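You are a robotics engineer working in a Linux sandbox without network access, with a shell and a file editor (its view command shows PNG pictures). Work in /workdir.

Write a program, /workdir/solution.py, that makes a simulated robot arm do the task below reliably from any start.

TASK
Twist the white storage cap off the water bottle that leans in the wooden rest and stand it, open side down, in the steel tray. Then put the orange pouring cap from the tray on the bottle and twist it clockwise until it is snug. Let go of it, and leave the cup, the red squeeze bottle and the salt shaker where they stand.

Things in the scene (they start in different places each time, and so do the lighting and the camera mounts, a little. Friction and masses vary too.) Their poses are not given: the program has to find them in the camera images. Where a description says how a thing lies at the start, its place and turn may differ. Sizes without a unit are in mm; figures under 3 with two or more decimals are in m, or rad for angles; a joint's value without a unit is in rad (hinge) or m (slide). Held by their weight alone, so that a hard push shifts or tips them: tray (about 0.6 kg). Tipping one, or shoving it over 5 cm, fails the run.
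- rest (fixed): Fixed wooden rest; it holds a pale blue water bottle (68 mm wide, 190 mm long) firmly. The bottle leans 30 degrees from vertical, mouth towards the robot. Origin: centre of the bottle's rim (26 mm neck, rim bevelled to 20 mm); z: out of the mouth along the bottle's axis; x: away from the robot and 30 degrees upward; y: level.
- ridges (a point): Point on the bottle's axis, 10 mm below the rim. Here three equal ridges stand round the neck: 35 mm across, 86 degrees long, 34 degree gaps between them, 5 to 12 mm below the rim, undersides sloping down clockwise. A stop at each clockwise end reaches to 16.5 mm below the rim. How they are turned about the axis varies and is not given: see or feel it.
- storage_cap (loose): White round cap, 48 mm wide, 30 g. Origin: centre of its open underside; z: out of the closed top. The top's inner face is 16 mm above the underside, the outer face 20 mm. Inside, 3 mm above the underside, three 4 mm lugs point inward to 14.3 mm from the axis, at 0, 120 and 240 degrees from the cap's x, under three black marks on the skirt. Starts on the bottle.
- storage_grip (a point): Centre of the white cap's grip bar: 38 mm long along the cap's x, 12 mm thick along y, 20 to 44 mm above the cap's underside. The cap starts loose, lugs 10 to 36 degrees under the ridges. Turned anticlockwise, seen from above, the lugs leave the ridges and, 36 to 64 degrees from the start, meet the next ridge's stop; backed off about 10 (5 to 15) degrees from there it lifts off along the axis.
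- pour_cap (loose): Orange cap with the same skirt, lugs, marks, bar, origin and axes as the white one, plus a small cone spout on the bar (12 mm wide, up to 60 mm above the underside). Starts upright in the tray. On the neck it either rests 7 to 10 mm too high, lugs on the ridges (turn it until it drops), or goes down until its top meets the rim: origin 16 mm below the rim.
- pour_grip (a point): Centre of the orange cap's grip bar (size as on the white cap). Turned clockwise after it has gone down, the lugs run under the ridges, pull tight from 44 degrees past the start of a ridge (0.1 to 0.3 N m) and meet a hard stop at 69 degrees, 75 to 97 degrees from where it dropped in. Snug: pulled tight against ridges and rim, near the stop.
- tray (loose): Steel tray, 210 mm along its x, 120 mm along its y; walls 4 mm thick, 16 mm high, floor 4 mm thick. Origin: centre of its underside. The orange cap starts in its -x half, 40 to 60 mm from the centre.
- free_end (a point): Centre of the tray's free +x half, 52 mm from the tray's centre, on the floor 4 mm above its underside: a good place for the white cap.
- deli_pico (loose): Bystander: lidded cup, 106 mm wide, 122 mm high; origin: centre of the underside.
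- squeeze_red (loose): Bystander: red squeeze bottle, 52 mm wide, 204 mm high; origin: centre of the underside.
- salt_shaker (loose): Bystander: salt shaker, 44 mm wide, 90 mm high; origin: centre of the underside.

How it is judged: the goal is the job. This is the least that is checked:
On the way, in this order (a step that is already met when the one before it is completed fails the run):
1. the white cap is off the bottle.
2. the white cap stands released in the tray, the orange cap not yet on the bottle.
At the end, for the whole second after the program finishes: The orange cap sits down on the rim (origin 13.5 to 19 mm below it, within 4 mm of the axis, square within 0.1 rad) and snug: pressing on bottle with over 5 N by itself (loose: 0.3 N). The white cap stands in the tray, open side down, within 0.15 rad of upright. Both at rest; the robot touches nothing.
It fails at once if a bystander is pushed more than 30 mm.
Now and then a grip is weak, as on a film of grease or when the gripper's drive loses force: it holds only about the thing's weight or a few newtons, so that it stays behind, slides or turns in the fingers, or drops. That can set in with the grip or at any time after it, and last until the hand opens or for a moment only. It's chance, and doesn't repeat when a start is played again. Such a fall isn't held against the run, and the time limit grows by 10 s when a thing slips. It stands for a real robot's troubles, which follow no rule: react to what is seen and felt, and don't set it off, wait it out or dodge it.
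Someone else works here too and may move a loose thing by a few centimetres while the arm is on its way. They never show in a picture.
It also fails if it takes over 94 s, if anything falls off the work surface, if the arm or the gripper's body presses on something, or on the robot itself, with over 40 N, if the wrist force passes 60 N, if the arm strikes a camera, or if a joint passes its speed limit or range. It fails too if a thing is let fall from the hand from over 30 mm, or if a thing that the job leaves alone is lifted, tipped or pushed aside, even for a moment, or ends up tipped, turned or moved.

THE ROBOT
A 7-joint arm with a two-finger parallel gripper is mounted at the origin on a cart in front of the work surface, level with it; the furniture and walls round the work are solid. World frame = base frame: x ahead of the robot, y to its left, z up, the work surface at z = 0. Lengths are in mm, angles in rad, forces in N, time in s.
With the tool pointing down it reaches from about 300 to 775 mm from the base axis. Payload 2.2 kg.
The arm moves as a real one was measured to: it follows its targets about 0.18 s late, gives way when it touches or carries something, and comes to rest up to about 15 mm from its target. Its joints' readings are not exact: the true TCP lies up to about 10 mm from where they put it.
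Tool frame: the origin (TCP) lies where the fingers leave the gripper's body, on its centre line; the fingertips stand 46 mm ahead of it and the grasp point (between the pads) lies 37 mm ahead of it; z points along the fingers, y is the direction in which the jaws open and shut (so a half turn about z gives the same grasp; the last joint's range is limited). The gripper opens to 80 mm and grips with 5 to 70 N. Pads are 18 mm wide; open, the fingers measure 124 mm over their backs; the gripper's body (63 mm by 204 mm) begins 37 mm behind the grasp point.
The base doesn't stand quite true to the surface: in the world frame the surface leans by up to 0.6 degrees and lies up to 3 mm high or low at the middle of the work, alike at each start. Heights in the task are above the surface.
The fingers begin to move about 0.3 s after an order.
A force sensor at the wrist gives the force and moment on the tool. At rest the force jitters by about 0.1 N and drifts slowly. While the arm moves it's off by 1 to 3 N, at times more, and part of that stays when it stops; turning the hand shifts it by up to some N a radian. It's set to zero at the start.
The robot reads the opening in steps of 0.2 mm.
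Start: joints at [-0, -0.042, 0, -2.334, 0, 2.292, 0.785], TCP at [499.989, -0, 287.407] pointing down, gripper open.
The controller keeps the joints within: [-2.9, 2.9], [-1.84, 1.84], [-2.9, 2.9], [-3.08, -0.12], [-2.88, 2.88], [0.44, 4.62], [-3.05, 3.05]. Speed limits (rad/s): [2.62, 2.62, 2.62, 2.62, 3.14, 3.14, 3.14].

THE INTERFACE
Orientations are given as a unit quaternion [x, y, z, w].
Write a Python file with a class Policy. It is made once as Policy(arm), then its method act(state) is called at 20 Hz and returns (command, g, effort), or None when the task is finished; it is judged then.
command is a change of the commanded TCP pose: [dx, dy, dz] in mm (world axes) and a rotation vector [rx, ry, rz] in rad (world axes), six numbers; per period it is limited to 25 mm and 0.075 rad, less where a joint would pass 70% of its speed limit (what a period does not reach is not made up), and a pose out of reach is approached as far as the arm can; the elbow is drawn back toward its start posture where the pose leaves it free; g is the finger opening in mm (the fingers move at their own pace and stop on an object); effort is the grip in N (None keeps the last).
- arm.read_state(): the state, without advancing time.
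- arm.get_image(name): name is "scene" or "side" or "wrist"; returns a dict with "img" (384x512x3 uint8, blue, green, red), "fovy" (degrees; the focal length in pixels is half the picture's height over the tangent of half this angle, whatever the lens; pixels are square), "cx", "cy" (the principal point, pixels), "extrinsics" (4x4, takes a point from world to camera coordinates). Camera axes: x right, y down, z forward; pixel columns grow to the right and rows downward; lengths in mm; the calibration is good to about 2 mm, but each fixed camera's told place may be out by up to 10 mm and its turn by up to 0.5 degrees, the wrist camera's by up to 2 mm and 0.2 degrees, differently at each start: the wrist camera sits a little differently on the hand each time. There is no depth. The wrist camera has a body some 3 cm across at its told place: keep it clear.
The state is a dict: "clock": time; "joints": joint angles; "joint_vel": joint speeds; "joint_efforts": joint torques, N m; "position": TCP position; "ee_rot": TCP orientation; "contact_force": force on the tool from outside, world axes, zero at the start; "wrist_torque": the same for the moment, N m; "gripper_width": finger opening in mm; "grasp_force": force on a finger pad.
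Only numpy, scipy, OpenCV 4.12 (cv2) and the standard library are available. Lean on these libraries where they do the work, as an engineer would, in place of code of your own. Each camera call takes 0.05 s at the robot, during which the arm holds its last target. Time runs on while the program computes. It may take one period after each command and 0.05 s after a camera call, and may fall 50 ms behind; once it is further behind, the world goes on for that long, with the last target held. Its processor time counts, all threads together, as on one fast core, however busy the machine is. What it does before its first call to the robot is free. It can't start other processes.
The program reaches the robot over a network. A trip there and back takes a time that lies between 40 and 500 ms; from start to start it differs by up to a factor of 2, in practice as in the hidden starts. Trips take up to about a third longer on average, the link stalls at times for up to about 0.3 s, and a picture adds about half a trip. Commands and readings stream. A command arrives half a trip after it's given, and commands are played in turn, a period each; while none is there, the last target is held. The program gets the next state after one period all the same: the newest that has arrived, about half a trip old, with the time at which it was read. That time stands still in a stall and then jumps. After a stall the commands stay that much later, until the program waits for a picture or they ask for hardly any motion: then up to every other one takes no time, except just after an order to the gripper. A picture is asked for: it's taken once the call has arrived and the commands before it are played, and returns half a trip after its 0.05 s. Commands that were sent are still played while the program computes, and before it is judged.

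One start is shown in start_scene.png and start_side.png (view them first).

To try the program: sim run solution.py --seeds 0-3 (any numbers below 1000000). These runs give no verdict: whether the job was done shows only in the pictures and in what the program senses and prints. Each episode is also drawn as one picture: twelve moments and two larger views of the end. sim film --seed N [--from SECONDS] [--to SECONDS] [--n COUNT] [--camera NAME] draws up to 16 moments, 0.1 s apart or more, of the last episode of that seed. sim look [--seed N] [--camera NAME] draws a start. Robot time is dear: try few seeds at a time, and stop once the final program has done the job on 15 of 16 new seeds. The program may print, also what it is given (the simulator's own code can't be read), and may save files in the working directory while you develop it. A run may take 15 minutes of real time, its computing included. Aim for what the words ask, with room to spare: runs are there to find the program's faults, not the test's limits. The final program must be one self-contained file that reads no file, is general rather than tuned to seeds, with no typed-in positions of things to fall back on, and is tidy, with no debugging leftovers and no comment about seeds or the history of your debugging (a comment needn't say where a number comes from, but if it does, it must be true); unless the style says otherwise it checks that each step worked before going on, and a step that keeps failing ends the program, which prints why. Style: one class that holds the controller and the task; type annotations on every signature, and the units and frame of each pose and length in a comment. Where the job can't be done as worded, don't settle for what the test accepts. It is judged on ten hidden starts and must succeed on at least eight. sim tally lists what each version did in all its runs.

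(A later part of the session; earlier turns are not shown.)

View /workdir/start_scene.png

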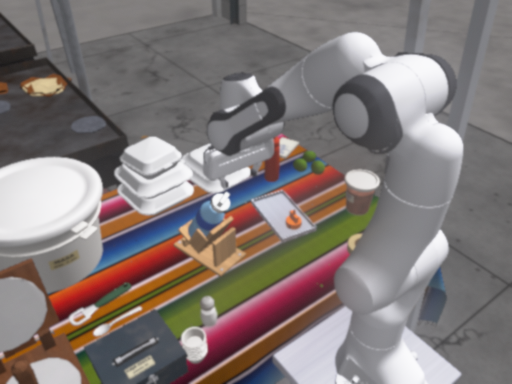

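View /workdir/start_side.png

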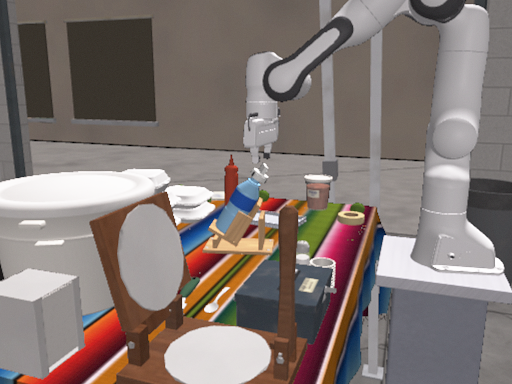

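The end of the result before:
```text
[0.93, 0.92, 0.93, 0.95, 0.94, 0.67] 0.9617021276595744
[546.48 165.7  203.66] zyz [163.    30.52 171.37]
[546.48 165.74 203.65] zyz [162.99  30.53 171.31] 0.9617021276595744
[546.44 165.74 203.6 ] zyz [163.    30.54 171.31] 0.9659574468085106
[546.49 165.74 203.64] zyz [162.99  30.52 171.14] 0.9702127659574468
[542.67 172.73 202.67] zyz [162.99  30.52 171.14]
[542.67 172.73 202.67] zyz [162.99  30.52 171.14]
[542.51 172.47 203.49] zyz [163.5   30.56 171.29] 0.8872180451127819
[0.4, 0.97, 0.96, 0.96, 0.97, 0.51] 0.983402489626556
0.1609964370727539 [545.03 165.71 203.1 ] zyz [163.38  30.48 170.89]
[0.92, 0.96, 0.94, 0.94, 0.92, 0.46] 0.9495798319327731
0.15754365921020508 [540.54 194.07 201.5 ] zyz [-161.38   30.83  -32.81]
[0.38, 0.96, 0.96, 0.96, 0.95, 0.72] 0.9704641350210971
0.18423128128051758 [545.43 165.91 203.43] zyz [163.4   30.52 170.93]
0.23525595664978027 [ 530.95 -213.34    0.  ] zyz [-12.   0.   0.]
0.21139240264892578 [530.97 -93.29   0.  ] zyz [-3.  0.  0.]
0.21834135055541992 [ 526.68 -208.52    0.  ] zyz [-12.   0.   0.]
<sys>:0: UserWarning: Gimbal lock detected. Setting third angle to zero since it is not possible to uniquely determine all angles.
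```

```bash
cd /workdir; cat p1.py p2.py devtail.py > dev.py; sim run dev.py --seeds 0; python3 lg.py -1;python3 lg.py -1 5 26 3
```

View /workdir/pics/a.png

```text
seed 0: ran (41.39 s, 0.48 s of it while the program computed)
  peaks (forces smoothed over 0.04 s; joint_speed as a share of its limit): {'wrist_N': 7.82, 'joint_speed': 0.35}
  printed:
    log 215204_12
    [0.44, 0.94, 0.94, 0.91, 0.94, 0.58] 0.9531914893617022
    [[-7.69554742e-01 -4.14532029e-01 -4.85745506e-01  5.46537427e+02]
     [ 3.95031381e-01 -9.06681154e-01  1.47917180e-01  1.65867643e+02]
     [-5.01732704e-01 -7.80543511e-02  8.61493942e-01  2.03935587e+02]
     [ 0.00000000e+00  0.00000000e+00  0.00000000e+00  1.00000000e+00]]
    [[-7.70045289e-01 -4.12698881e-01 -4.86528402e-01  5.45228886e+02]
     [ 3.94298258e-01 -9.07373150e-01  1.45611987e-01  1.73757798e+02]
     [-5.01556713e-01 -7.97094769e-02  8.61444870e-01  2.05186942e+02]
     [ 0.00000000e+00  0.00000000e+00  0.00000000e+00  1.00000000e+00]] 0.9104477611940298
    stop 64.36787356028695
    [[ 9.78147601e-01  2.07911691e-01  0.00000000e+00  5.33259798e+02]
     [-2.07911691e-01  9.78147601e-01 -0.00000000e+00 -2.13736497e+02]
     [-0.00000000e+00  0.00000000e+00  1.00000000e+00  0.00000000e+00]
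     [ 0.00000000e+00  0.00000000e+00  0.00000000e+00  1.00000000e+00]]
seed 0 drawn, picture: /workdir/pics/film_6_0.png
1 run
0.0:move 1.1:rest/wait 1.5:rest 1.9:move 6.1:settle/rest/wait 6.4:settle/rest 6.6:settle/rest/wait 7.0:settle/rest 7.4:moveapproach 8.6:settle/rest/waitapproach 8.9:settle/restapproach 9.2:settle/rest/waitapproach 9.6:settle/restapproach 9.9:settle/rest/waitapproach 10.3:settle/restapproach 10.5:waitclose 11.7:movepush 12.0:waitpush 12.6:movepush 12.8:waitpush 13.4:movepush 13.5:waitpush 14.1:movepush 14.3:waitpush 14.9:turn 19.8:waitturn 20.4:moveback 21.0:waitback 21.5:lift 23.5:movelook 23.7:settle/rest/waitlook 24.0:settle/restlook 24.5:settle/rest/waitlook 24.8:settle/restlook 25.6:settle/rest/waitlook 25.8:settle/restlook 26.4:movelook 27.2:settle/rest/waitlook 27.6:settle/restlook 28.1:settle/rest/waitlook 28.4:settle/restlook 29.1:settle/rest/waitlook 29.5:settle/restlook 29.9:movelook 30.8:settle/rest/waitlook 31.2:settle/restlook 31.6:settle/rest/waitlook 31.8:settle/restlook 32.4:settle/rest/waitlook 32.8:settle/restlook 33.0:settle/rest/waitlook 33.4:settle/restlook 33.7:movelook 38.8:rest/waitlook 39.3:restlook 39.5:look 
 5.03 g[  0.0   0.0] h[-12.0 -17.3   1.2   3.0  -3.6 -19.0] b[ 0.0  0.0  0.0  0.0] F[ -0.5   3.1  -0.7] M[ 0.43 -0.43  0.04] w45.1  0 move
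 5.19 g[ -3.4   6.6] h[ -5.2 -11.3  -3.4   2.1  -2.1 -10.4] b[ 0.0  0.0  0.0  0.0] F[ -1.2   4.7  -0.4] M[ 0.46 -0.45  0.04] w45.1  0 move
 5.33 g[ -6.4  12.3] h[  0.4  -6.2  -7.1   1.3  -0.9  -3.3] b[ 0.0  0.0  0.0  0.0] F[ -0.8   3.3  -0.6] M[ 0.47 -0.47  0.04] w45.1  0 move
 5.48 g[ -8.8  17.0] h[  5.7  -1.4 -10.6   0.6   0.3   3.5] b[ 0.0  0.0  0.0  0.0] F[ -1.4   4.0   0.2] M[ 0.49 -0.49  0.03] w45.1  0 move
 5.63 g[-10.7  20.7] h[ 10.3   2.8 -13.7   0.0   1.2   9.4] b[ 0.0  0.0  0.0  0.0] F[ -0.3   3.6   0.4] M[ 0.51 -0.50  0.03] w45.1  0 move
 5.78 g[-12.0  23.2] h[ 14.1   6.3 -16.2  -0.5   2.1  14.4] b[ 0.0  0.0  0.0  0.0] F[ -2.4   3.6   0.2] M[ 0.51 -0.52  0.03] w45.1  0 move
 5.94 g[-12.8  24.6] h[ 17.3   9.2 -18.3  -0.9   2.7  18.5] b[ 0.0  0.0  0.0  0.0] F[ -1.9   2.7  -0.1] M[ 0.53 -0.52  0.03] w45.1  0 move
 6.08 g[-12.9  24.9] h[ 19.4  11.0 -19.6  -1.2   3.1  21.1] b[ 0.0  0.0  0.0  0.0] F[ -1.1   2.9  -0.2] M[ 0.53 -0.53  0.02] w45.1  0 settle/rest/wait
 6.24 g[-12.9  24.9] h[ 20.7  12.3 -20.3  -1.3   3.4  22.8] b[ 0.0  0.0  0.0  0.0] F[ -1.4   3.4   0.0] M[ 0.53 -0.54  0.02] w45.1  0 settle/rest/wait
 6.39 g[-12.9  24.9] h[ 21.0  12.7 -20.5  -1.4   3.5  23.4] b[ 0.0  0.0  0.0  0.0] F[ -1.8   3.2  -0.1] M[ 0.53 -0.53  0.02] w45.1  0 settle/rest/wait
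 6.53 g[-12.9  24.9] h[ 21.0  12.7 -20.3  -1.4   3.5  23.5] b[ 0.0  0.0  0.0  0.0] F[ -1.8   3.2   0.1] M[ 0.53 -0.52  0.01] w45.1  0 settle/rest
 6.69 g[-12.9  24.9] h[ 20.9  12.7 -20.3  -1.4   3.5  23.5] b[-1.9  3.3  7.4  1.4] F[ -1.7   3.0  -0.0] M[ 0.53 -0.53  0.01] w45.1  0 settle/rest/wait
 6.83 g[-12.9  24.9] h[ 21.0  12.6 -20.1  -1.4   3.5  23.6] b[-1.9  3.3  7.4  1.4] F[ -2.2   3.1  -0.4] M[ 0.57 -0.50 -0.01] w45.1  0 settle/rest/wait
 6.99 g[-12.9  24.9] h[ 21.4  12.9 -15.8  -2.4   3.8  24.7] b[-1.9  3.3  7.4  1.4] F[ -1.9   3.0   0.1] M[ 0.54 -0.55  0.02] w45.1  0 settle/rest
 7.14 g[-12.9  24.9] h[ 21.1  14.5 -12.2  -2.7   4.0  25.0] b[-1.9  3.3  7.4  1.4] F[ -1.7   3.0   0.6] M[ 0.57 -0.54  0.02] w45.1  0 settle/rest
 7.29 g[-12.9  24.9] h[ 21.1  15.2 -11.3  -2.8   4.1  25.1] b[-1.9  3.3  7.4  1.4] F[ -1.4   3.2  -0.2] M[ 0.56 -0.54  0.03] w45.1  0 settle/rest
 7.75 g[-14.5  24.9] h[ 21.2  15.5 -11.5  -2.8   4.0  25.1] b[-1.8  3.2  7.1  1.4] F[ -1.6   3.1  -0.3] M[ 0.55 -0.54  0.03] w45.1  0 moveapproach
 7.91 g[-22.2  24.9] h[ 21.2  15.5 -11.5  -2.8   4.0  25.1] b[-1.5  2.7  6.0  1.2] F[ -1.6   3.1  -0.3] M[ 0.55 -0.54  0.02] w45.1  0 moveapproach
 8.06 g[-34.4  24.9] h[ 20.8  16.0 -11.9  -2.8   4.1  25.2] b[-1.1  1.9  4.3  0.8] F[ -1.5   2.9  -0.4] M[ 0.54 -0.55  0.03] w45.1  0 moveapproach
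 8.18 g[-47.9  24.9] h[ 19.9  17.2 -13.6  -2.8   4.3  25.6] b[-0.6  1.1  2.4  0.5] F[ -1.4   3.1   0.5] M[ 0.56 -0.54  0.01] w45.1  0 moveapproach
 8.35 g[-58.9  24.9] h[ 20.2  19.6 -23.6  -2.7   4.2  26.2] b[-0.2  0.4  0.9  0.2] F[ -2.6   4.2   1.3] M[ 0.55 -0.51  0.02] w45.1  0 moveapproach
 8.51 g[-64.6  24.9] h[ 23.5  21.7 -39.4  -2.2   3.8  26.1] b[-0.0  0.0  0.1  0.0] F[ -0.5   2.9   0.1] M[ 0.58 -0.55  0.01] w45.1  0 moveapproach
 8.65 g[-65.0  24.9] h[ 25.7  20.2 -52.6  -1.9   3.6  25.9] b[ 0.0  0.0  0.0  0.0] F[ -2.5   4.6  -1.3] M[ 0.55 -0.54  0.02] w45.1  0 settle/rest/waitapproach
 8.81 g[-65.0  24.9] h[ 26.0  17.8 -62.4  -1.6   3.3  25.7] b[ 0.0  0.0  0.0  0.0] F[ -1.6   3.0  -0.9] M[ 0.53 -0.53  0.02] w45.1  0 settle/rest/waitapproach
 8.95 g[-65.0  24.9] h[ 25.1  16.6 -65.2  -1.5   3.3  25.6] b[ 0.0  0.0  0.0  0.0] F[ -1.4   3.8  -0.1] M[ 0.54 -0.52  0.02] w45.1  0 settle/restapproach
 9.11 g[-65.0  24.9] h[ 23.9  16.1 -65.1  -1.6   3.3  25.5] b[ 0.0  0.0  0.0  0.0] F[ -1.6   3.6   0.1] M[ 0.54 -0.52  0.01] w45.1  0 settle/restapproach
 9.25 g[-65.0  24.9] h[ 23.4  16.1 -65.1  -1.6   3.3  25.5] b[-2.1 -7.1  0.1 -0.5] F[ -1.7   3.3   0.1] M[ 0.54 -0.52  0.01] w45.1  0 settle/rest/waitapproach
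 9.40 g[-65.0  24.9] h[ 23.4  16.1 -65.2  -1.6   3.3  25.5] b[-2.1 -7.1  0.1 -0.5] F[ -1.8   3.3   0.0] M[ 0.54 -0.52  0.02] w45.1  0 settle/rest/waitapproach
 9.55 g[-65.0  24.9] h[ 22.3  13.0 -63.9  -2.4   3.8  25.3] b[-2.1 -7.1  0.1 -0.5] F[ -1.7   3.1  -0.4] M[ 0.52 -0.52  0.02] w45.1  0 settle/rest/waitapproach
 9.71 g[-65.0  24.9] h[ 21.1  10.2 -63.3  -2.8   4.1  25.1] b[-2.1 -7.1  0.1 -0.5] F[ -1.7   3.4  -0.3] M[ 0.56 -0.53  0.01] w45.1  0 settle/restapproach
 9.85 g[-65.0  24.9] h[ 21.0   9.7 -63.5  -2.9   4.1  25.1] b[-2.1 -7.1  0.1 -0.5] F[ -1.8   3.2  -0.0] M[ 0.56 -0.54  0.02] w45.1  0 settle/restapproach
10.01 g[-65.0  24.9] h[ 21.1   9.6 -63.7  -2.9   4.1  25.1] b[-1.9 -7.7 -1.3 -0.5] F[ -1.8   3.4  -0.1] M[ 0.58 -0.54  0.02] w45.1  0 settle/rest/waitapproach
10.16 g[-65.0  24.9] h[ 21.1   9.6 -63.8  -2.9   4.1  25.1] b[-1.9 -7.7 -1.3 -0.5] F[ -1.5   3.3  -0.1] M[ 0.57 -0.53  0.03] w45.1  0 settle/rest/waitapproach
10.31 g[-65.0  24.9] h[ 21.3   9.3 -64.6  -2.9   4.1  25.1] b[-1.9 -7.7 -1.3 -0.5] F[ -1.9   3.6  -0.2] M[ 0.57 -0.53  0.03] w45.1  0 settle/restapproach
10.46 g[-65.0  24.9] h[ 21.3   9.1 -65.1  -2.9   4.0  25.1] b[-1.9 -7.7 -1.3 -0.5] F[ -1.8   3.3  -0.1] M[ 0.57 -0.54  0.03] w45.1  0 settle/restapproach
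10.60 g[-65.0  24.9] h[ 21.3   9.1 -65.2  -2.9   4.0  25.1] b[-1.9 -7.7 -1.3 -0.5] F[ -1.9   3.1  -0.0] M[ 0.57 -0.54  0.02] w45.1  0 waitclose
10.76 g[-65.0  24.9] h[ 21.3   9.0 -65.2  -2.9   4.0  25.1] b[-1.9 -7.7 -1.3 -0.5] F[ -1.9   3.5  -0.0] M[ 0.57 -0.54  0.02] w45.1  0 waitclose
10.91 g[-65.0  24.9] h[ 21.3   9.0 -65.2  -2.9   4.1  25.1] b[-1.9 -7.7 -1.3 -0.5] F[ -1.9   3.2  -0.1] M[ 0.57 -0.54  0.02] w45.1  0 waitclose
11.06 g[-65.0  24.9] h[ 21.3   9.0 -65.2  -2.9   4.1  25.1] b[-1.9 -7.7 -1.3 -0.5] F[ -1.9   3.3  -0.2] M[ 0.57 -0.54  0.02] w35.0  0 waitclose
11.20 g[-65.0  24.9] h[ 21.2   9.0 -65.1  -2.9   4.1  25.1] b[-1.9 -7.7 -1.3 -0.5] F[ -1.8   3.3  -0.0] M[ 0.57 -0.54  0.02] w21.1  0 waitclose
11.36 g[-65.0  24.9] h[ 21.2   9.0 -65.2  -2.9   4.1  25.1] b[-1.9 -7.7 -1.3 -0.5] F[ -1.7   3.8   0.4] M[ 0.65 -0.53  0.03] w11.7 40 waitclose
11.50 g[-65.0  24.9] h[ 21.2   9.0 -65.2  -2.9   4.1  25.1] b[-1.9 -7.7 -1.3 -0.5] F[ -1.6   3.7   0.3] M[ 0.64 -0.53  0.02] w11.7 40 waitclose
11.66 g[-65.0  24.9] h[ 21.2   9.0 -65.2  -2.9   4.1  25.1] b[-1.9 -7.7 -1.3 -0.5] F[ -1.8   3.7   0.6] M[ 0.65 -0.53  0.02] w11.7 40 waitclose
12.00 g[-69.0  24.9] h[ 21.2   9.0 -65.2  -2.9   4.1  25.1] b[-1.9 -7.7 -1.3 -0.5] F[ -1.7   3.6   0.5] M[ 0.65 -0.53  0.02] w11.7 40 movepush
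12.13 g[-69.0  24.9] h[ 21.2   9.0 -65.2  -2.9   4.1  25.1] b[-1.9 -7.7 -1.3 -0.5] F[ -1.4   4.5   1.8] M[ 0.80 -0.59  0.01] w11.7 40 waitpush
12.30 g[-69.0  24.9] h[ 21.2   9.0 -65.2  -2.9   4.2  25.1] b[-1.9 -7.7 -1.3 -0.5] F[ -0.9   5.4   3.5] M[ 1.02 -0.64  0.01] w11.7 40 waitpush
12.44 g[-69.0  24.9] h[ 21.3   9.0 -65.2  -2.9   4.2  25.0] b[-1.9 -7.7 -1.3 -0.5] F[ -0.9   5.2   3.4] M[ 0.98 -0.64 -0.00] w11.7 40 waitpush
12.60 g[-69.0  24.9] h[ 21.2   9.0 -65.2  -2.9   4.2  25.1] b[-1.9 -7.7 -1.3 -0.5] F[ -1.3   5.1   3.3] M[ 0.98 -0.65  0.01] w11.7 40 waitpush
12.75 g[-65.0  24.9] h[ 21.3   9.0 -65.2  -2.9   4.2  25.1] b[-1.9 -7.7 -1.3 -0.5] F[ -1.1   5.4   3.5] M[ 0.98 -0.64  0.00] w11.7 40 movepush
12.89 g[-65.0  24.9] h[ 21.2   9.0 -65.2  -2.9   4.2  25.1] b[-1.9 -7.7 -1.3 -0.5] F[ -1.5   5.3   3.2] M[ 0.99 -0.56  0.01] w11.7 40 waitpush
13.05 g[-65.0  24.9] h[ 21.3   8.9 -65.2  -2.9   4.2  25.1] b[-1.9 -7.7 -1.3 -0.5] F[ -1.8   5.1   3.0] M[ 0.96 -0.51  0.01] w11.7 40 waitpush
13.20 g[-65.0  24.9] h[ 21.3   8.9 -65.2  -2.9   4.2  25.1] b[-1.9 -7.7 -1.3 -0.5] F[ -1.7   4.9   3.0] M[ 0.95 -0.51  0.00] w11.7 40 waitpush
13.35 g[-65.0  24.9] h[ 21.3   8.9 -65.2  -2.9   4.2  25.1] b[-1.9 -7.7 -1.3 -0.5] F[ -1.8   5.1   3.0] M[ 0.95 -0.51  0.00] w11.7 40 waitpush
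13.50 g[-65.4  24.9] h[ 21.3   8.9 -65.2  -2.9   4.2  25.1] b[-1.9 -7.7 -1.3 -0.5] F[ -1.7   5.0   2.8] M[ 0.93 -0.51  0.00] w11.7 40 movepush
13.64 g[-65.4  24.9] h[ 21.3   8.9 -65.2  -2.9   4.2  25.1] b[-1.9 -7.7 -1.3 -0.5] F[ -2.3   4.7   2.0] M[ 0.85 -0.39  0.00] w11.7 40 waitpush
13.79 g[-65.4  24.9] h[ 21.5   8.9 -65.2  -3.0   4.2  25.0] b[-1.9 -7.7 -1.3 -0.5] F[ -2.8   4.0   0.4] M[ 0.67 -0.29  0.02] w11.7 40 waitpush
13.94 g[-65.4  24.9] h[ 21.5   8.9 -65.2  -3.0   4.2  25.0] b[-1.9 -7.7 -1.3 -0.5] F[ -2.6   4.0   0.6] M[ 0.70 -0.30  0.02] w11.7 40 waitpush
14.07 g[-65.4  24.9] h[ 21.5   8.9 -65.2  -3.0   4.2  25.0] b[-1.9 -7.7 -1.3 -0.5] F[ -2.7   3.9   0.5] M[ 0.70 -0.32  0.02] w11.7 40 waitpush
14.25 g[-65.0  24.9] h[ 21.6   8.9 -65.2  -3.0   4.2  25.0] b[-1.9 -7.7 -1.3 -0.5] F[ -2.7   3.9   0.6] M[ 0.71 -0.32  0.01] w11.7 40 movepush
14.40 g[-65.0  24.9] h[ 21.5   8.9 -65.2  -3.0   4.2  25.0] b[-1.9 -7.7 -1.3 -0.5] F[ -2.1   3.8   0.6] M[ 0.68 -0.46  0.02] w11.7 40 waitpush
14.55 g[-65.0  24.9] h[ 21.5   8.9 -65.2  -3.0   4.2  25.0] b[-1.9 -7.7 -1.3 -0.5] F[ -1.5   3.9   0.9] M[ 0.70 -0.56  0.02] w11.7 40 waitpush
14.68 g[-65.0  24.9] h[ 21.5   8.9 -65.2  -3.0   4.2  25.0] b[-1.9 -7.7 -1.3 -0.5] F[ -1.4   3.9   0.8] M[ 0.70 -0.57  0.02] w11.7 40 waitpush
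14.84 g[-65.0  24.9] h[ 21.5   8.9 -65.2  -3.0   4.2  25.0] b[-1.9 -7.7 -1.3 -0.5] F[ -1.6   4.0   0.8] M[ 0.70 -0.57  0.03] w11.7 40 waitpush
14.99 g[-65.0  29.4] h[ 21.5   8.9 -65.2  -2.9   4.2  25.0] b[-1.9 -7.7 -1.3 -0.5] F[ -1.6   3.7   0.8] M[ 0.70 -0.57  0.03] w11.7 40 turn
15.15 g[-65.0  33.9] h[ 21.6   8.9 -65.2  -3.0   4.2  25.0] b[-1.9 -7.7 -1.3 -0.5] F[ -2.0   4.1   0.5] M[ 0.70 -0.40 -0.01] w11.7 40 turn
15.29 g[-65.0  38.5] h[ 21.8   8.8 -65.2  -3.0   4.2  27.1] b[-1.9 -7.7 -1.3 -0.5] F[ -1.7   3.0  -0.3] M[ 0.51 -0.43  0.00] w11.7 40 turn
15.44 g[-65.0  43.0] h[ 21.8   8.7 -65.2  -3.0   4.2  31.1] b[-1.9 -7.7 -1.3 -0.5] F[ -2.4   2.9   0.2] M[ 0.54 -0.51  0.01] w11.7 40 turn
15.58 g[-65.0  47.5] h[ 22.0   8.7 -65.2  -3.0   4.2  35.2] b[-1.9 -7.7 -1.3 -0.5] F[ -2.5   3.6   0.0] M[ 0.55 -0.55  0.02] w11.7 40 turn
15.75 g[-65.0  52.0] h[ 22.2   8.6 -65.2  -3.0   4.2  40.2] b[-1.9 -7.7 -1.3 -0.5] F[ -2.5   2.6  -0.3] M[ 0.55 -0.58  0.02] w11.7 40 turn
15.89 g[-65.0  56.5] h[ 22.2   8.7 -65.2  -3.0   4.2  44.5] b[-1.9 -7.7 -1.3 -0.5] F[ -2.1   2.7  -0.1] M[ 0.55 -0.58  0.01] w11.7 40 turn
16.04 g[-65.0  58.0] h[ 22.2   8.7 -65.2  -3.0   4.2  49.0] b[-1.9 -7.7 -1.3 -0.5] F[ -2.9   2.8   0.3] M[ 0.55 -0.57  0.01] w11.7 40 turn
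16.19 g[-65.0  59.5] h[ 22.2   8.7 -65.2  -3.0   4.2  53.1] b[-1.9 -7.7 -1.3 -0.5] F[ -2.4   2.6  -0.1] M[ 0.53 -0.57  0.02] w11.7 40 turn
16.35 g[-65.0  61.0] h[ 22.2   8.7 -65.2  -3.0   4.2  55.5] b[-1.9 -7.7 -1.3 -0.5] F[ -2.5   2.9   0.4] M[ 0.54 -0.58  0.01] w11.7 40 turn
16.50 g[-65.0  62.5] h[ 22.2   8.7 -65.2  -3.0   4.2  57.2] b[-1.9 -7.7 -1.3 -0.5] F[ -2.3   2.6   0.4] M[ 0.53 -0.57  0.01] w11.7 40 turn
16.64 g[-65.0  64.0] h[ 22.3   8.6 -65.2  -3.0   4.2  58.6] b[-1.9 -7.7 -1.3 -0.5] F[ -2.3   2.5   0.5] M[ 0.53 -0.57  0.01] w11.7 40 turn
16.79 g[-65.0  65.5] h[ 22.3   8.6 -65.2  -3.0   4.2  59.9] b[-1.9 -7.7 -1.3 -0.5] F[ -2.3   2.8   0.2] M[ 0.52 -0.56 -0.00] w11.7 40 turn
16.95 g[-65.0  67.0] h[ 22.4   8.6 -65.2  -3.0   4.2  61.5] b[-1.9 -7.7 -1.3 -0.5] F[ -2.7   2.8   0.2] M[ 0.53 -0.56 -0.00] w11.7 40 turn
17.09 g[-65.0  68.5] h[ 22.5   8.6 -65.2  -3.0   4.2  62.9] b[-1.9 -7.7 -1.3 -0.5] F[ -2.8   2.5   0.7] M[ 0.53 -0.56 -0.00] w11.7 40 turn
17.24 g[-65.0  70.0] h[ 22.5   8.6 -65.2  -3.0   4.2  64.4] b[-1.9 -7.7 -1.3 -0.5] F[ -2.7   2.6   0.5] M[ 0.53 -0.57  0.00] w11.7 40 turn
17.40 g[-65.0  71.5] h[ 22.5   8.6 -65.2  -3.0   4.2  66.0] b[-1.9 -7.7 -1.3 -0.5] F[ -2.4   2.8   0.5] M[ 0.53 -0.56 -0.00] w11.7 40 turn
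17.53 g[-65.0  73.0] h[ 22.6   8.6 -65.2  -3.0   4.2  67.3] b[-1.9 -7.7 -1.3 -0.5] F[ -2.2   2.5  -0.4] M[ 0.54 -0.56 -0.01] w11.7 40 turn
17.70 g[-65.0  74.5] h[ 22.6   8.6 -65.3  -3.0   4.2  69.0] b[-1.9 -7.7 -1.3 -0.5] F[ -2.2   3.0   0.6] M[ 0.56 -0.57 -0.00] w11.7 40 turn
17.83 g[-65.0  76.0] h[ 22.6   8.6 -65.2  -3.0   4.2  70.3] b[-1.9 -7.7 -1.3 -0.5] F[ -2.3   2.5   0.7] M[ 0.59 -0.57 -0.01] w11.7 40 turn
18.00 g[-65.0  77.5] h[ 22.6   8.6 -65.2  -3.0   4.2  72.0] b[-1.9 -7.7 -1.3 -0.5] F[ -2.1   2.8   0.8] M[ 0.63 -0.55 -0.02] w11.7 40 turn
18.13 g[-65.0  79.0] h[ 22.6   8.6 -65.2  -3.0   4.2  73.3] b[-1.9 -7.7 -1.3 -0.5] F[ -2.5   3.0   0.9] M[ 0.62 -0.55 -0.01] w11.7 40 turn
18.30 g[-65.0  80.5] h[ 22.6   8.6 -65.2  -3.0   4.2  75.0] b[-1.9 -7.7 -1.3 -0.5] F[ -3.1   2.5   0.7] M[ 0.63 -0.54 -0.02] w11.7 40 turn
18.38 g[-65.0  82.0] h[ 22.6   8.6 -65.3  -3.0   4.2  75.7] b[-1.9 -7.7 -1.3 -0.5] F[ -2.9   2.4   1.2] M[ 0.63 -0.52 -0.01] w11.7 40 turn
18.58 g[-65.0  83.5] h[ 22.6   8.6 -65.2  -3.0   4.2  77.8] b[-1.9 -7.7 -1.3 -0.5] F[ -2.7   2.5   1.0] M[ 0.60 -0.53  0.00] w11.7 40 turn
18.74 g[-65.0  85.0] h[ 22.7   8.6 -65.2  -3.0   4.2  79.0] b[-1.9 -7.7 -1.3 -0.5] F[ -3.0   2.5   1.0] M[ 0.58 -0.55 -0.01] w11.7 40 turn
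18.89 g[-65.0  86.5] h[ 22.6   8.6 -65.2  -3.0   4.2  80.5] b[-1.9 -7.7 -1.3 -0.5] F[ -3.0   2.0   0.6] M[ 0.56 -0.49 -0.02] w11.7 40 turn
19.04 g[-65.0  88.0] h[ 22.5   8.5 -65.2  -3.0   4.2  81.9] b[-1.9 -7.7 -1.3 -0.5] F[ -3.8   2.7   0.7] M[ 0.56 -0.29 -0.04] w11.7 40 turn
19.20 g[-65.0  89.5] h[ 22.2   8.5 -65.2  -3.0   4.3  83.5] b[-1.9 -7.7 -1.3 -0.5] F[ -4.0   2.4   1.1] M[ 0.55 -0.27 -0.04] w11.7 40 turn
19.35 g[-65.0  91.0] h[ 21.9   8.4 -65.1  -3.0   4.3  85.0] b[-1.9 -7.7 -1.3 -0.5] F[ -4.0   2.6   0.2] M[ 0.57 -0.23 -0.05] w11.7 40 turn
19.50 g[-65.0  92.5] h[ 21.6   8.3 -65.1  -3.0   4.3  86.5] b[-1.9 -7.7 -1.3 -0.5] F[ -4.2   2.1   0.9] M[ 0.56 -0.20 -0.05] w11.7 40 turn
19.65 g[-65.0  94.0] h[ 21.4   8.4 -65.1  -3.0   4.3  87.9] b[-1.9 -7.7 -1.3 -0.5] F[ -4.0   2.9   2.6] M[ 0.78 -0.19 -0.14] w11.7 40 turn
19.79 g[-65.0  95.5] h[ 21.4   8.4 -65.2  -3.0   4.3  89.1] b[-1.9 -7.7 -1.3 -0.5] F[ -3.7   4.8   4.7] M[ 1.16 -0.20 -0.32] w11.7 40 turn
19.94 g[-65.0  95.5] h[ 21.3   8.4 -65.2  -3.0   4.3  90.2] b[-1.9 -7.7 -1.3 -0.5] F[ -3.7   5.6   5.4] M[ 1.30 -0.27 -0.55] w11.7 40 waitturn
20.09 g[-65.0  95.5] h[ 21.3   8.4 -65.2  -3.0   4.3  91.2] b[-1.9 -7.7 -1.3 -0.5] F[ -3.4   5.8   5.5] M[ 1.37 -0.38 -0.78] w11.7 40 waitturn
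20.24 g[-65.0  95.5] h[ 21.3   8.4 -65.2  -3.0   4.3  91.9] b[-1.9 -7.7 -1.3 -0.5] F[ -3.4   5.6   5.4] M[ 1.29 -0.33 -0.72] w11.9 40 waitturn
20.40 g[-65.0  94.6] h[ 21.3   8.4 -65.2  -3.0   4.3  92.1] b[-1.9 -7.7 -1.3 -0.5] F[ -3.3   5.8   5.5] M[ 1.31 -0.35 -0.74] w11.9 40 moveback
20.55 g[-65.0  90.0] h[ 21.3   8.4 -65.2  -3.0   4.3  92.1] b[-1.9 -7.7 -1.3 -0.5] F[ -3.1   5.8   5.5] M[ 1.32 -0.38 -0.74] w11.9 40 moveback
20.69 g[-65.0  83.9] h[ 21.2   8.4 -65.2  -3.0   4.3  92.0] b[-1.9 -7.7 -1.3 -0.5] F[ -2.3   5.5   6.1] M[ 1.34 -0.62 -0.69] w11.9 40 moveback
20.85 g[-65.0  79.4] h[ 21.1   8.5 -65.2  -3.0   4.3  89.6] b[-1.9 -7.7 -1.3 -0.5] F[ -3.7   4.6   6.6] M[ 1.12 -0.41 -0.13] w11.7 40 moveback
20.99 g[-65.0  78.4] h[ 21.1   8.3 -65.1  -3.0   4.3  85.4] b[-1.9 -7.7 -1.3 -0.5] F[ -3.5   2.8   1.5] M[ 0.58 -0.44 -0.01] w11.7 40 waitback
21.14 g[-65.0  78.4] h[ 21.1   8.3 -65.1  -3.0   4.4  81.1] b[-1.9 -7.7 -1.3 -0.5] F[ -2.7   2.0   1.4] M[ 0.58 -0.47 -0.03] w11.7 40 waitback
21.29 g[-65.0  78.4] h[ 21.1   8.3 -65.1  -3.0   4.4  79.4] b[-1.9 -7.7 -1.3 -0.5] F[ -2.7   2.2   1.4] M[ 0.59 -0.48 -0.01] w11.7 40 waitback
21.44 g[-65.0  78.4] h[ 21.1   8.3 -65.1  -3.0   4.4  79.0] b[-1.9 -7.7 -1.3 -0.5] F[ -2.9   2.5   2.0] M[ 0.60 -0.48 -0.01] w11.7 40 waitback
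21.57 g[-63.5  78.4] h[ 21.1   8.3 -65.1  -3.0   4.4  78.9] b[-1.9 -7.7 -1.3 -0.5] F[ -2.8   2.4   1.9] M[ 0.62 -0.48 -0.01] w11.7 40 lift
21.74 g[-61.3  78.4] h[ 21.1   8.3 -65.1  -3.0   4.4  78.9] b[-1.9 -7.7 -1.3 -0.5] F[ -3.0   2.7   2.0] M[ 0.62 -0.46 -0.00] w11.7 40 lift
21.90 g[-59.1  78.4] h[ 21.1   8.3 -65.1  -3.0   4.4  78.9] b[-1.9 -7.7 -1.3 -0.5] F[ -2.9   2.3   0.9] M[ 0.56 -0.47 -0.01] w11.7 40 lift
22.05 g[-56.8  78.4] h[ 21.5   8.2 -65.0  -3.0   4.3  78.9] b[-1.9 -7.7 -1.3 -0.5] F[ -2.8   2.2  -0.1] M[ 0.52 -0.53 -0.01] w11.7 40 lift
22.15 g[-54.6  78.4] h[ 21.8   8.0 -64.9  -3.0   4.3  78.9] b[-1.9 -7.7 -1.3 -0.5] F[ -2.5   2.2  -0.3] M[ 0.52 -0.53  0.00] w11.7 40 lift
22.15 g[-52.3  78.4] h[ 21.8   8.0 -64.9  -3.0   4.3  78.9] b[-1.9 -7.7 -1.3 -0.5] F[ -2.5   2.2  -0.3] M[ 0.52 -0.53  0.00] w11.7 40 lift
22.50 g[-50.1  78.4] h[ 22.2   7.8 -64.8  -3.1   4.3  79.0] b[-1.9 -7.7 -1.3 -0.5] F[ -3.0   2.4  -0.4] M[ 0.60 -0.47 -0.01] w11.7 40 lift
22.65 g[-47.8  78.4] h[ 22.1   7.7 -64.6  -3.1   4.3  79.0] b[-1.9 -7.7 -1.3 -0.5] F[ -3.1   2.7  -0.2] M[ 0.64 -0.45 -0.01] w11.7 40 lift
22.80 g[-45.6  78.4] h[ 21.7   7.2 -63.5  -3.2   4.4  78.9] b[-1.9 -7.7 -1.3 -0.5] F[ -3.1   2.8  -0.7] M[ 0.69 -0.40 -0.02] w11.7 40 lift
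22.95 g[-43.4  78.4] h[ 21.0   6.5 -61.8  -3.4   4.4  78.7] b[-1.9 -7.7 -1.3 -0.5] F[ -3.0   3.2  -0.5] M[ 0.76 -0.38 -0.03] w11.7 40 lift
23.10 g[-41.1  78.4] h[ 20.7   6.2 -61.0  -3.4   4.3  78.5] b[-1.9 -7.7 -1.3 -0.5] F[ -2.9   4.2  -1.3] M[ 1.02 -0.47 -0.05] w11.7 40 lift
23.24 g[-38.9  78.4] h[ 20.7   6.1 -60.7  -3.3   4.3  78.3] b[-1.9 -7.7 -1.3 -0.5] F[ -2.9   4.6  -2.1] M[ 1.07 -0.55 -0.03] w11.7 40 lift
23.39 g[-36.6  78.4] h[ 20.9   6.1 -60.0  -3.2   4.3  78.2] b[-1.9 -7.7 -1.3 -0.5] F[ -2.5   5.1  -2.0] M[ 1.25 -0.58 -0.01] w11.7 40 lift
23.54 g[-33.0  78.4] h[ 21.2   6.0 -57.9  -3.1   4.4  78.0] b[-1.9 -7.7 -1.3 -0.5] F[ -2.8   4.8  -1.3] M[ 1.25 -0.51 -0.02] w11.7 40 movelook
23.68 g[-30.2  78.4] h[ 20.6   5.1 -54.5  -3.2   4.5  77.8] b[-1.9 -7.7 -1.3 -0.5] F[ -2.9   5.2  -0.3] M[ 1.03 -0.38 -0.04] w11.7 40 settle/rest/waitlook
23.81 g[-30.2  78.4] h[ 21.0   3.0 -50.4  -3.7   4.5  77.7] b[-1.9 -7.7 -1.3 -0.5] F[ -3.0   1.7  -0.7] M[ 0.55 -0.54  0.00] w11.7 40 settle/rest/waitlook
23.99 g[-30.2  78.4] h[ 22.1   0.3 -45.0  -4.1   4.5  77.5] b[-1.9 -7.7 -1.3 -0.5] F[ -2.7   2.3  -0.3] M[ 0.55 -0.55  0.00] w11.7 40 settle/rest/waitlook
24.06 g[-30.2  78.4] h[ 22.2  -0.2 -43.2  -4.1   4.5  77.4] b[-1.9 -7.7 -1.3 -0.5] F[ -2.3   2.3  -0.6] M[ 0.54 -0.53  0.01] w11.7 40 settle/restlook
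24.27 g[-30.2  78.4] h[ 22.3  -0.7 -40.5  -4.2   4.6  77.4] b[-1.9 -7.7 -1.3 -0.5] F[ -3.0   2.1  -0.3] M[ 0.55 -0.53  0.01] w11.7 40 settle/restlook
24.44 g[-30.2  78.4] h[ 22.8  -0.5 -40.6  -4.2   4.6  77.4] b[-1.9 -7.7 -1.3 -0.5] F[ -3.0   2.3  -0.3] M[ 0.55 -0.53  0.00] w11.7 40 settle/restlook
24.57 g[-30.2  78.4] h[ 23.1  -0.4 -40.6  -4.1   4.6  77.4] b[-1.1  3.5  9.1  0.5] F[ -3.0   2.1  -0.4] M[ 0.55 -0.53  0.00] w11.7 40 settle/rest/waitlook
24.74 g[-30.2  78.4] h[ 23.5  -0.5 -40.5  -4.1   4.5  77.5] b[-1.1  3.5  9.1  0.5] F[ -3.0   2.5  -0.2] M[ 0.55 -0.53  0.01] w11.7 40 settle/rest/waitlook
24.89 g[-30.2  78.4] h[ 23.9  -0.4 -40.4  -4.1   4.5  77.5] b[-1.1  3.5  9.1  0.5] F[ -2.5   1.2  -0.7] M[ 0.42 -0.53 -0.00] w11.7 40 settle/restlook
25.04 g[-30.2  78.4] h[ 24.0   5.2 -36.2  -2.9   4.0  78.1] b[-1.1  3.5  9.1  0.5] F[ -2.9   2.5  -1.2] M[ 0.55 -0.53  0.00] w11.7 40 settle/restlook
25.18 g[-30.2  78.4] h[ 24.0   8.4 -30.3  -2.8   4.1  78.3] b[-1.1  3.5  9.1  0.5] F[ -3.1   2.6  -0.1] M[ 0.53 -0.51 -0.01] w11.7 40 settle/restlook
25.35 g[-30.2  78.4] h[ 25.0   9.9 -28.4  -2.8   4.1  78.4] b[-1.1  3.5  9.1  0.5] F[ -2.6   2.6   0.1] M[ 0.52 -0.52 -0.00] w11.7 40 settle/restlook
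25.49 g[-30.2  78.4] h[ 25.5  10.4 -28.8  -2.8   4.0  78.4] b[-1.1  3.5  9.1  0.5] F[ -2.8   1.7  -0.4] M[ 0.52 -0.52  0.00] w11.7 40 settle/restlook
25.64 g[-30.2  78.4] h[ 25.5  10.5 -28.8  -2.8   4.0  78.4] b[-2.9  3.7  7.8  0.5] F[ -2.7   2.1  -0.3] M[ 0.52 -0.52  0.00] w11.7 40 settle/rest/waitlook
25.78 g[-30.2  78.4] h[ 25.4  10.5 -28.9  -2.8   4.0  78.4] b[-2.9  3.7  7.8  0.5] F[ -2.9   1.8  -0.2] M[ 0.51 -0.51 -0.00] w11.7 40 settle/rest/waitlook
25.78 g[-30.2  78.4] h[ 25.4  10.5 -28.9  -2.8   4.0  78.4] b[-2.9  3.7  7.8  0.5] F[ -2.9   1.8  -0.2] M[ 0.51 -0.51 -0.00] w11.7 40 settle/restlook
```

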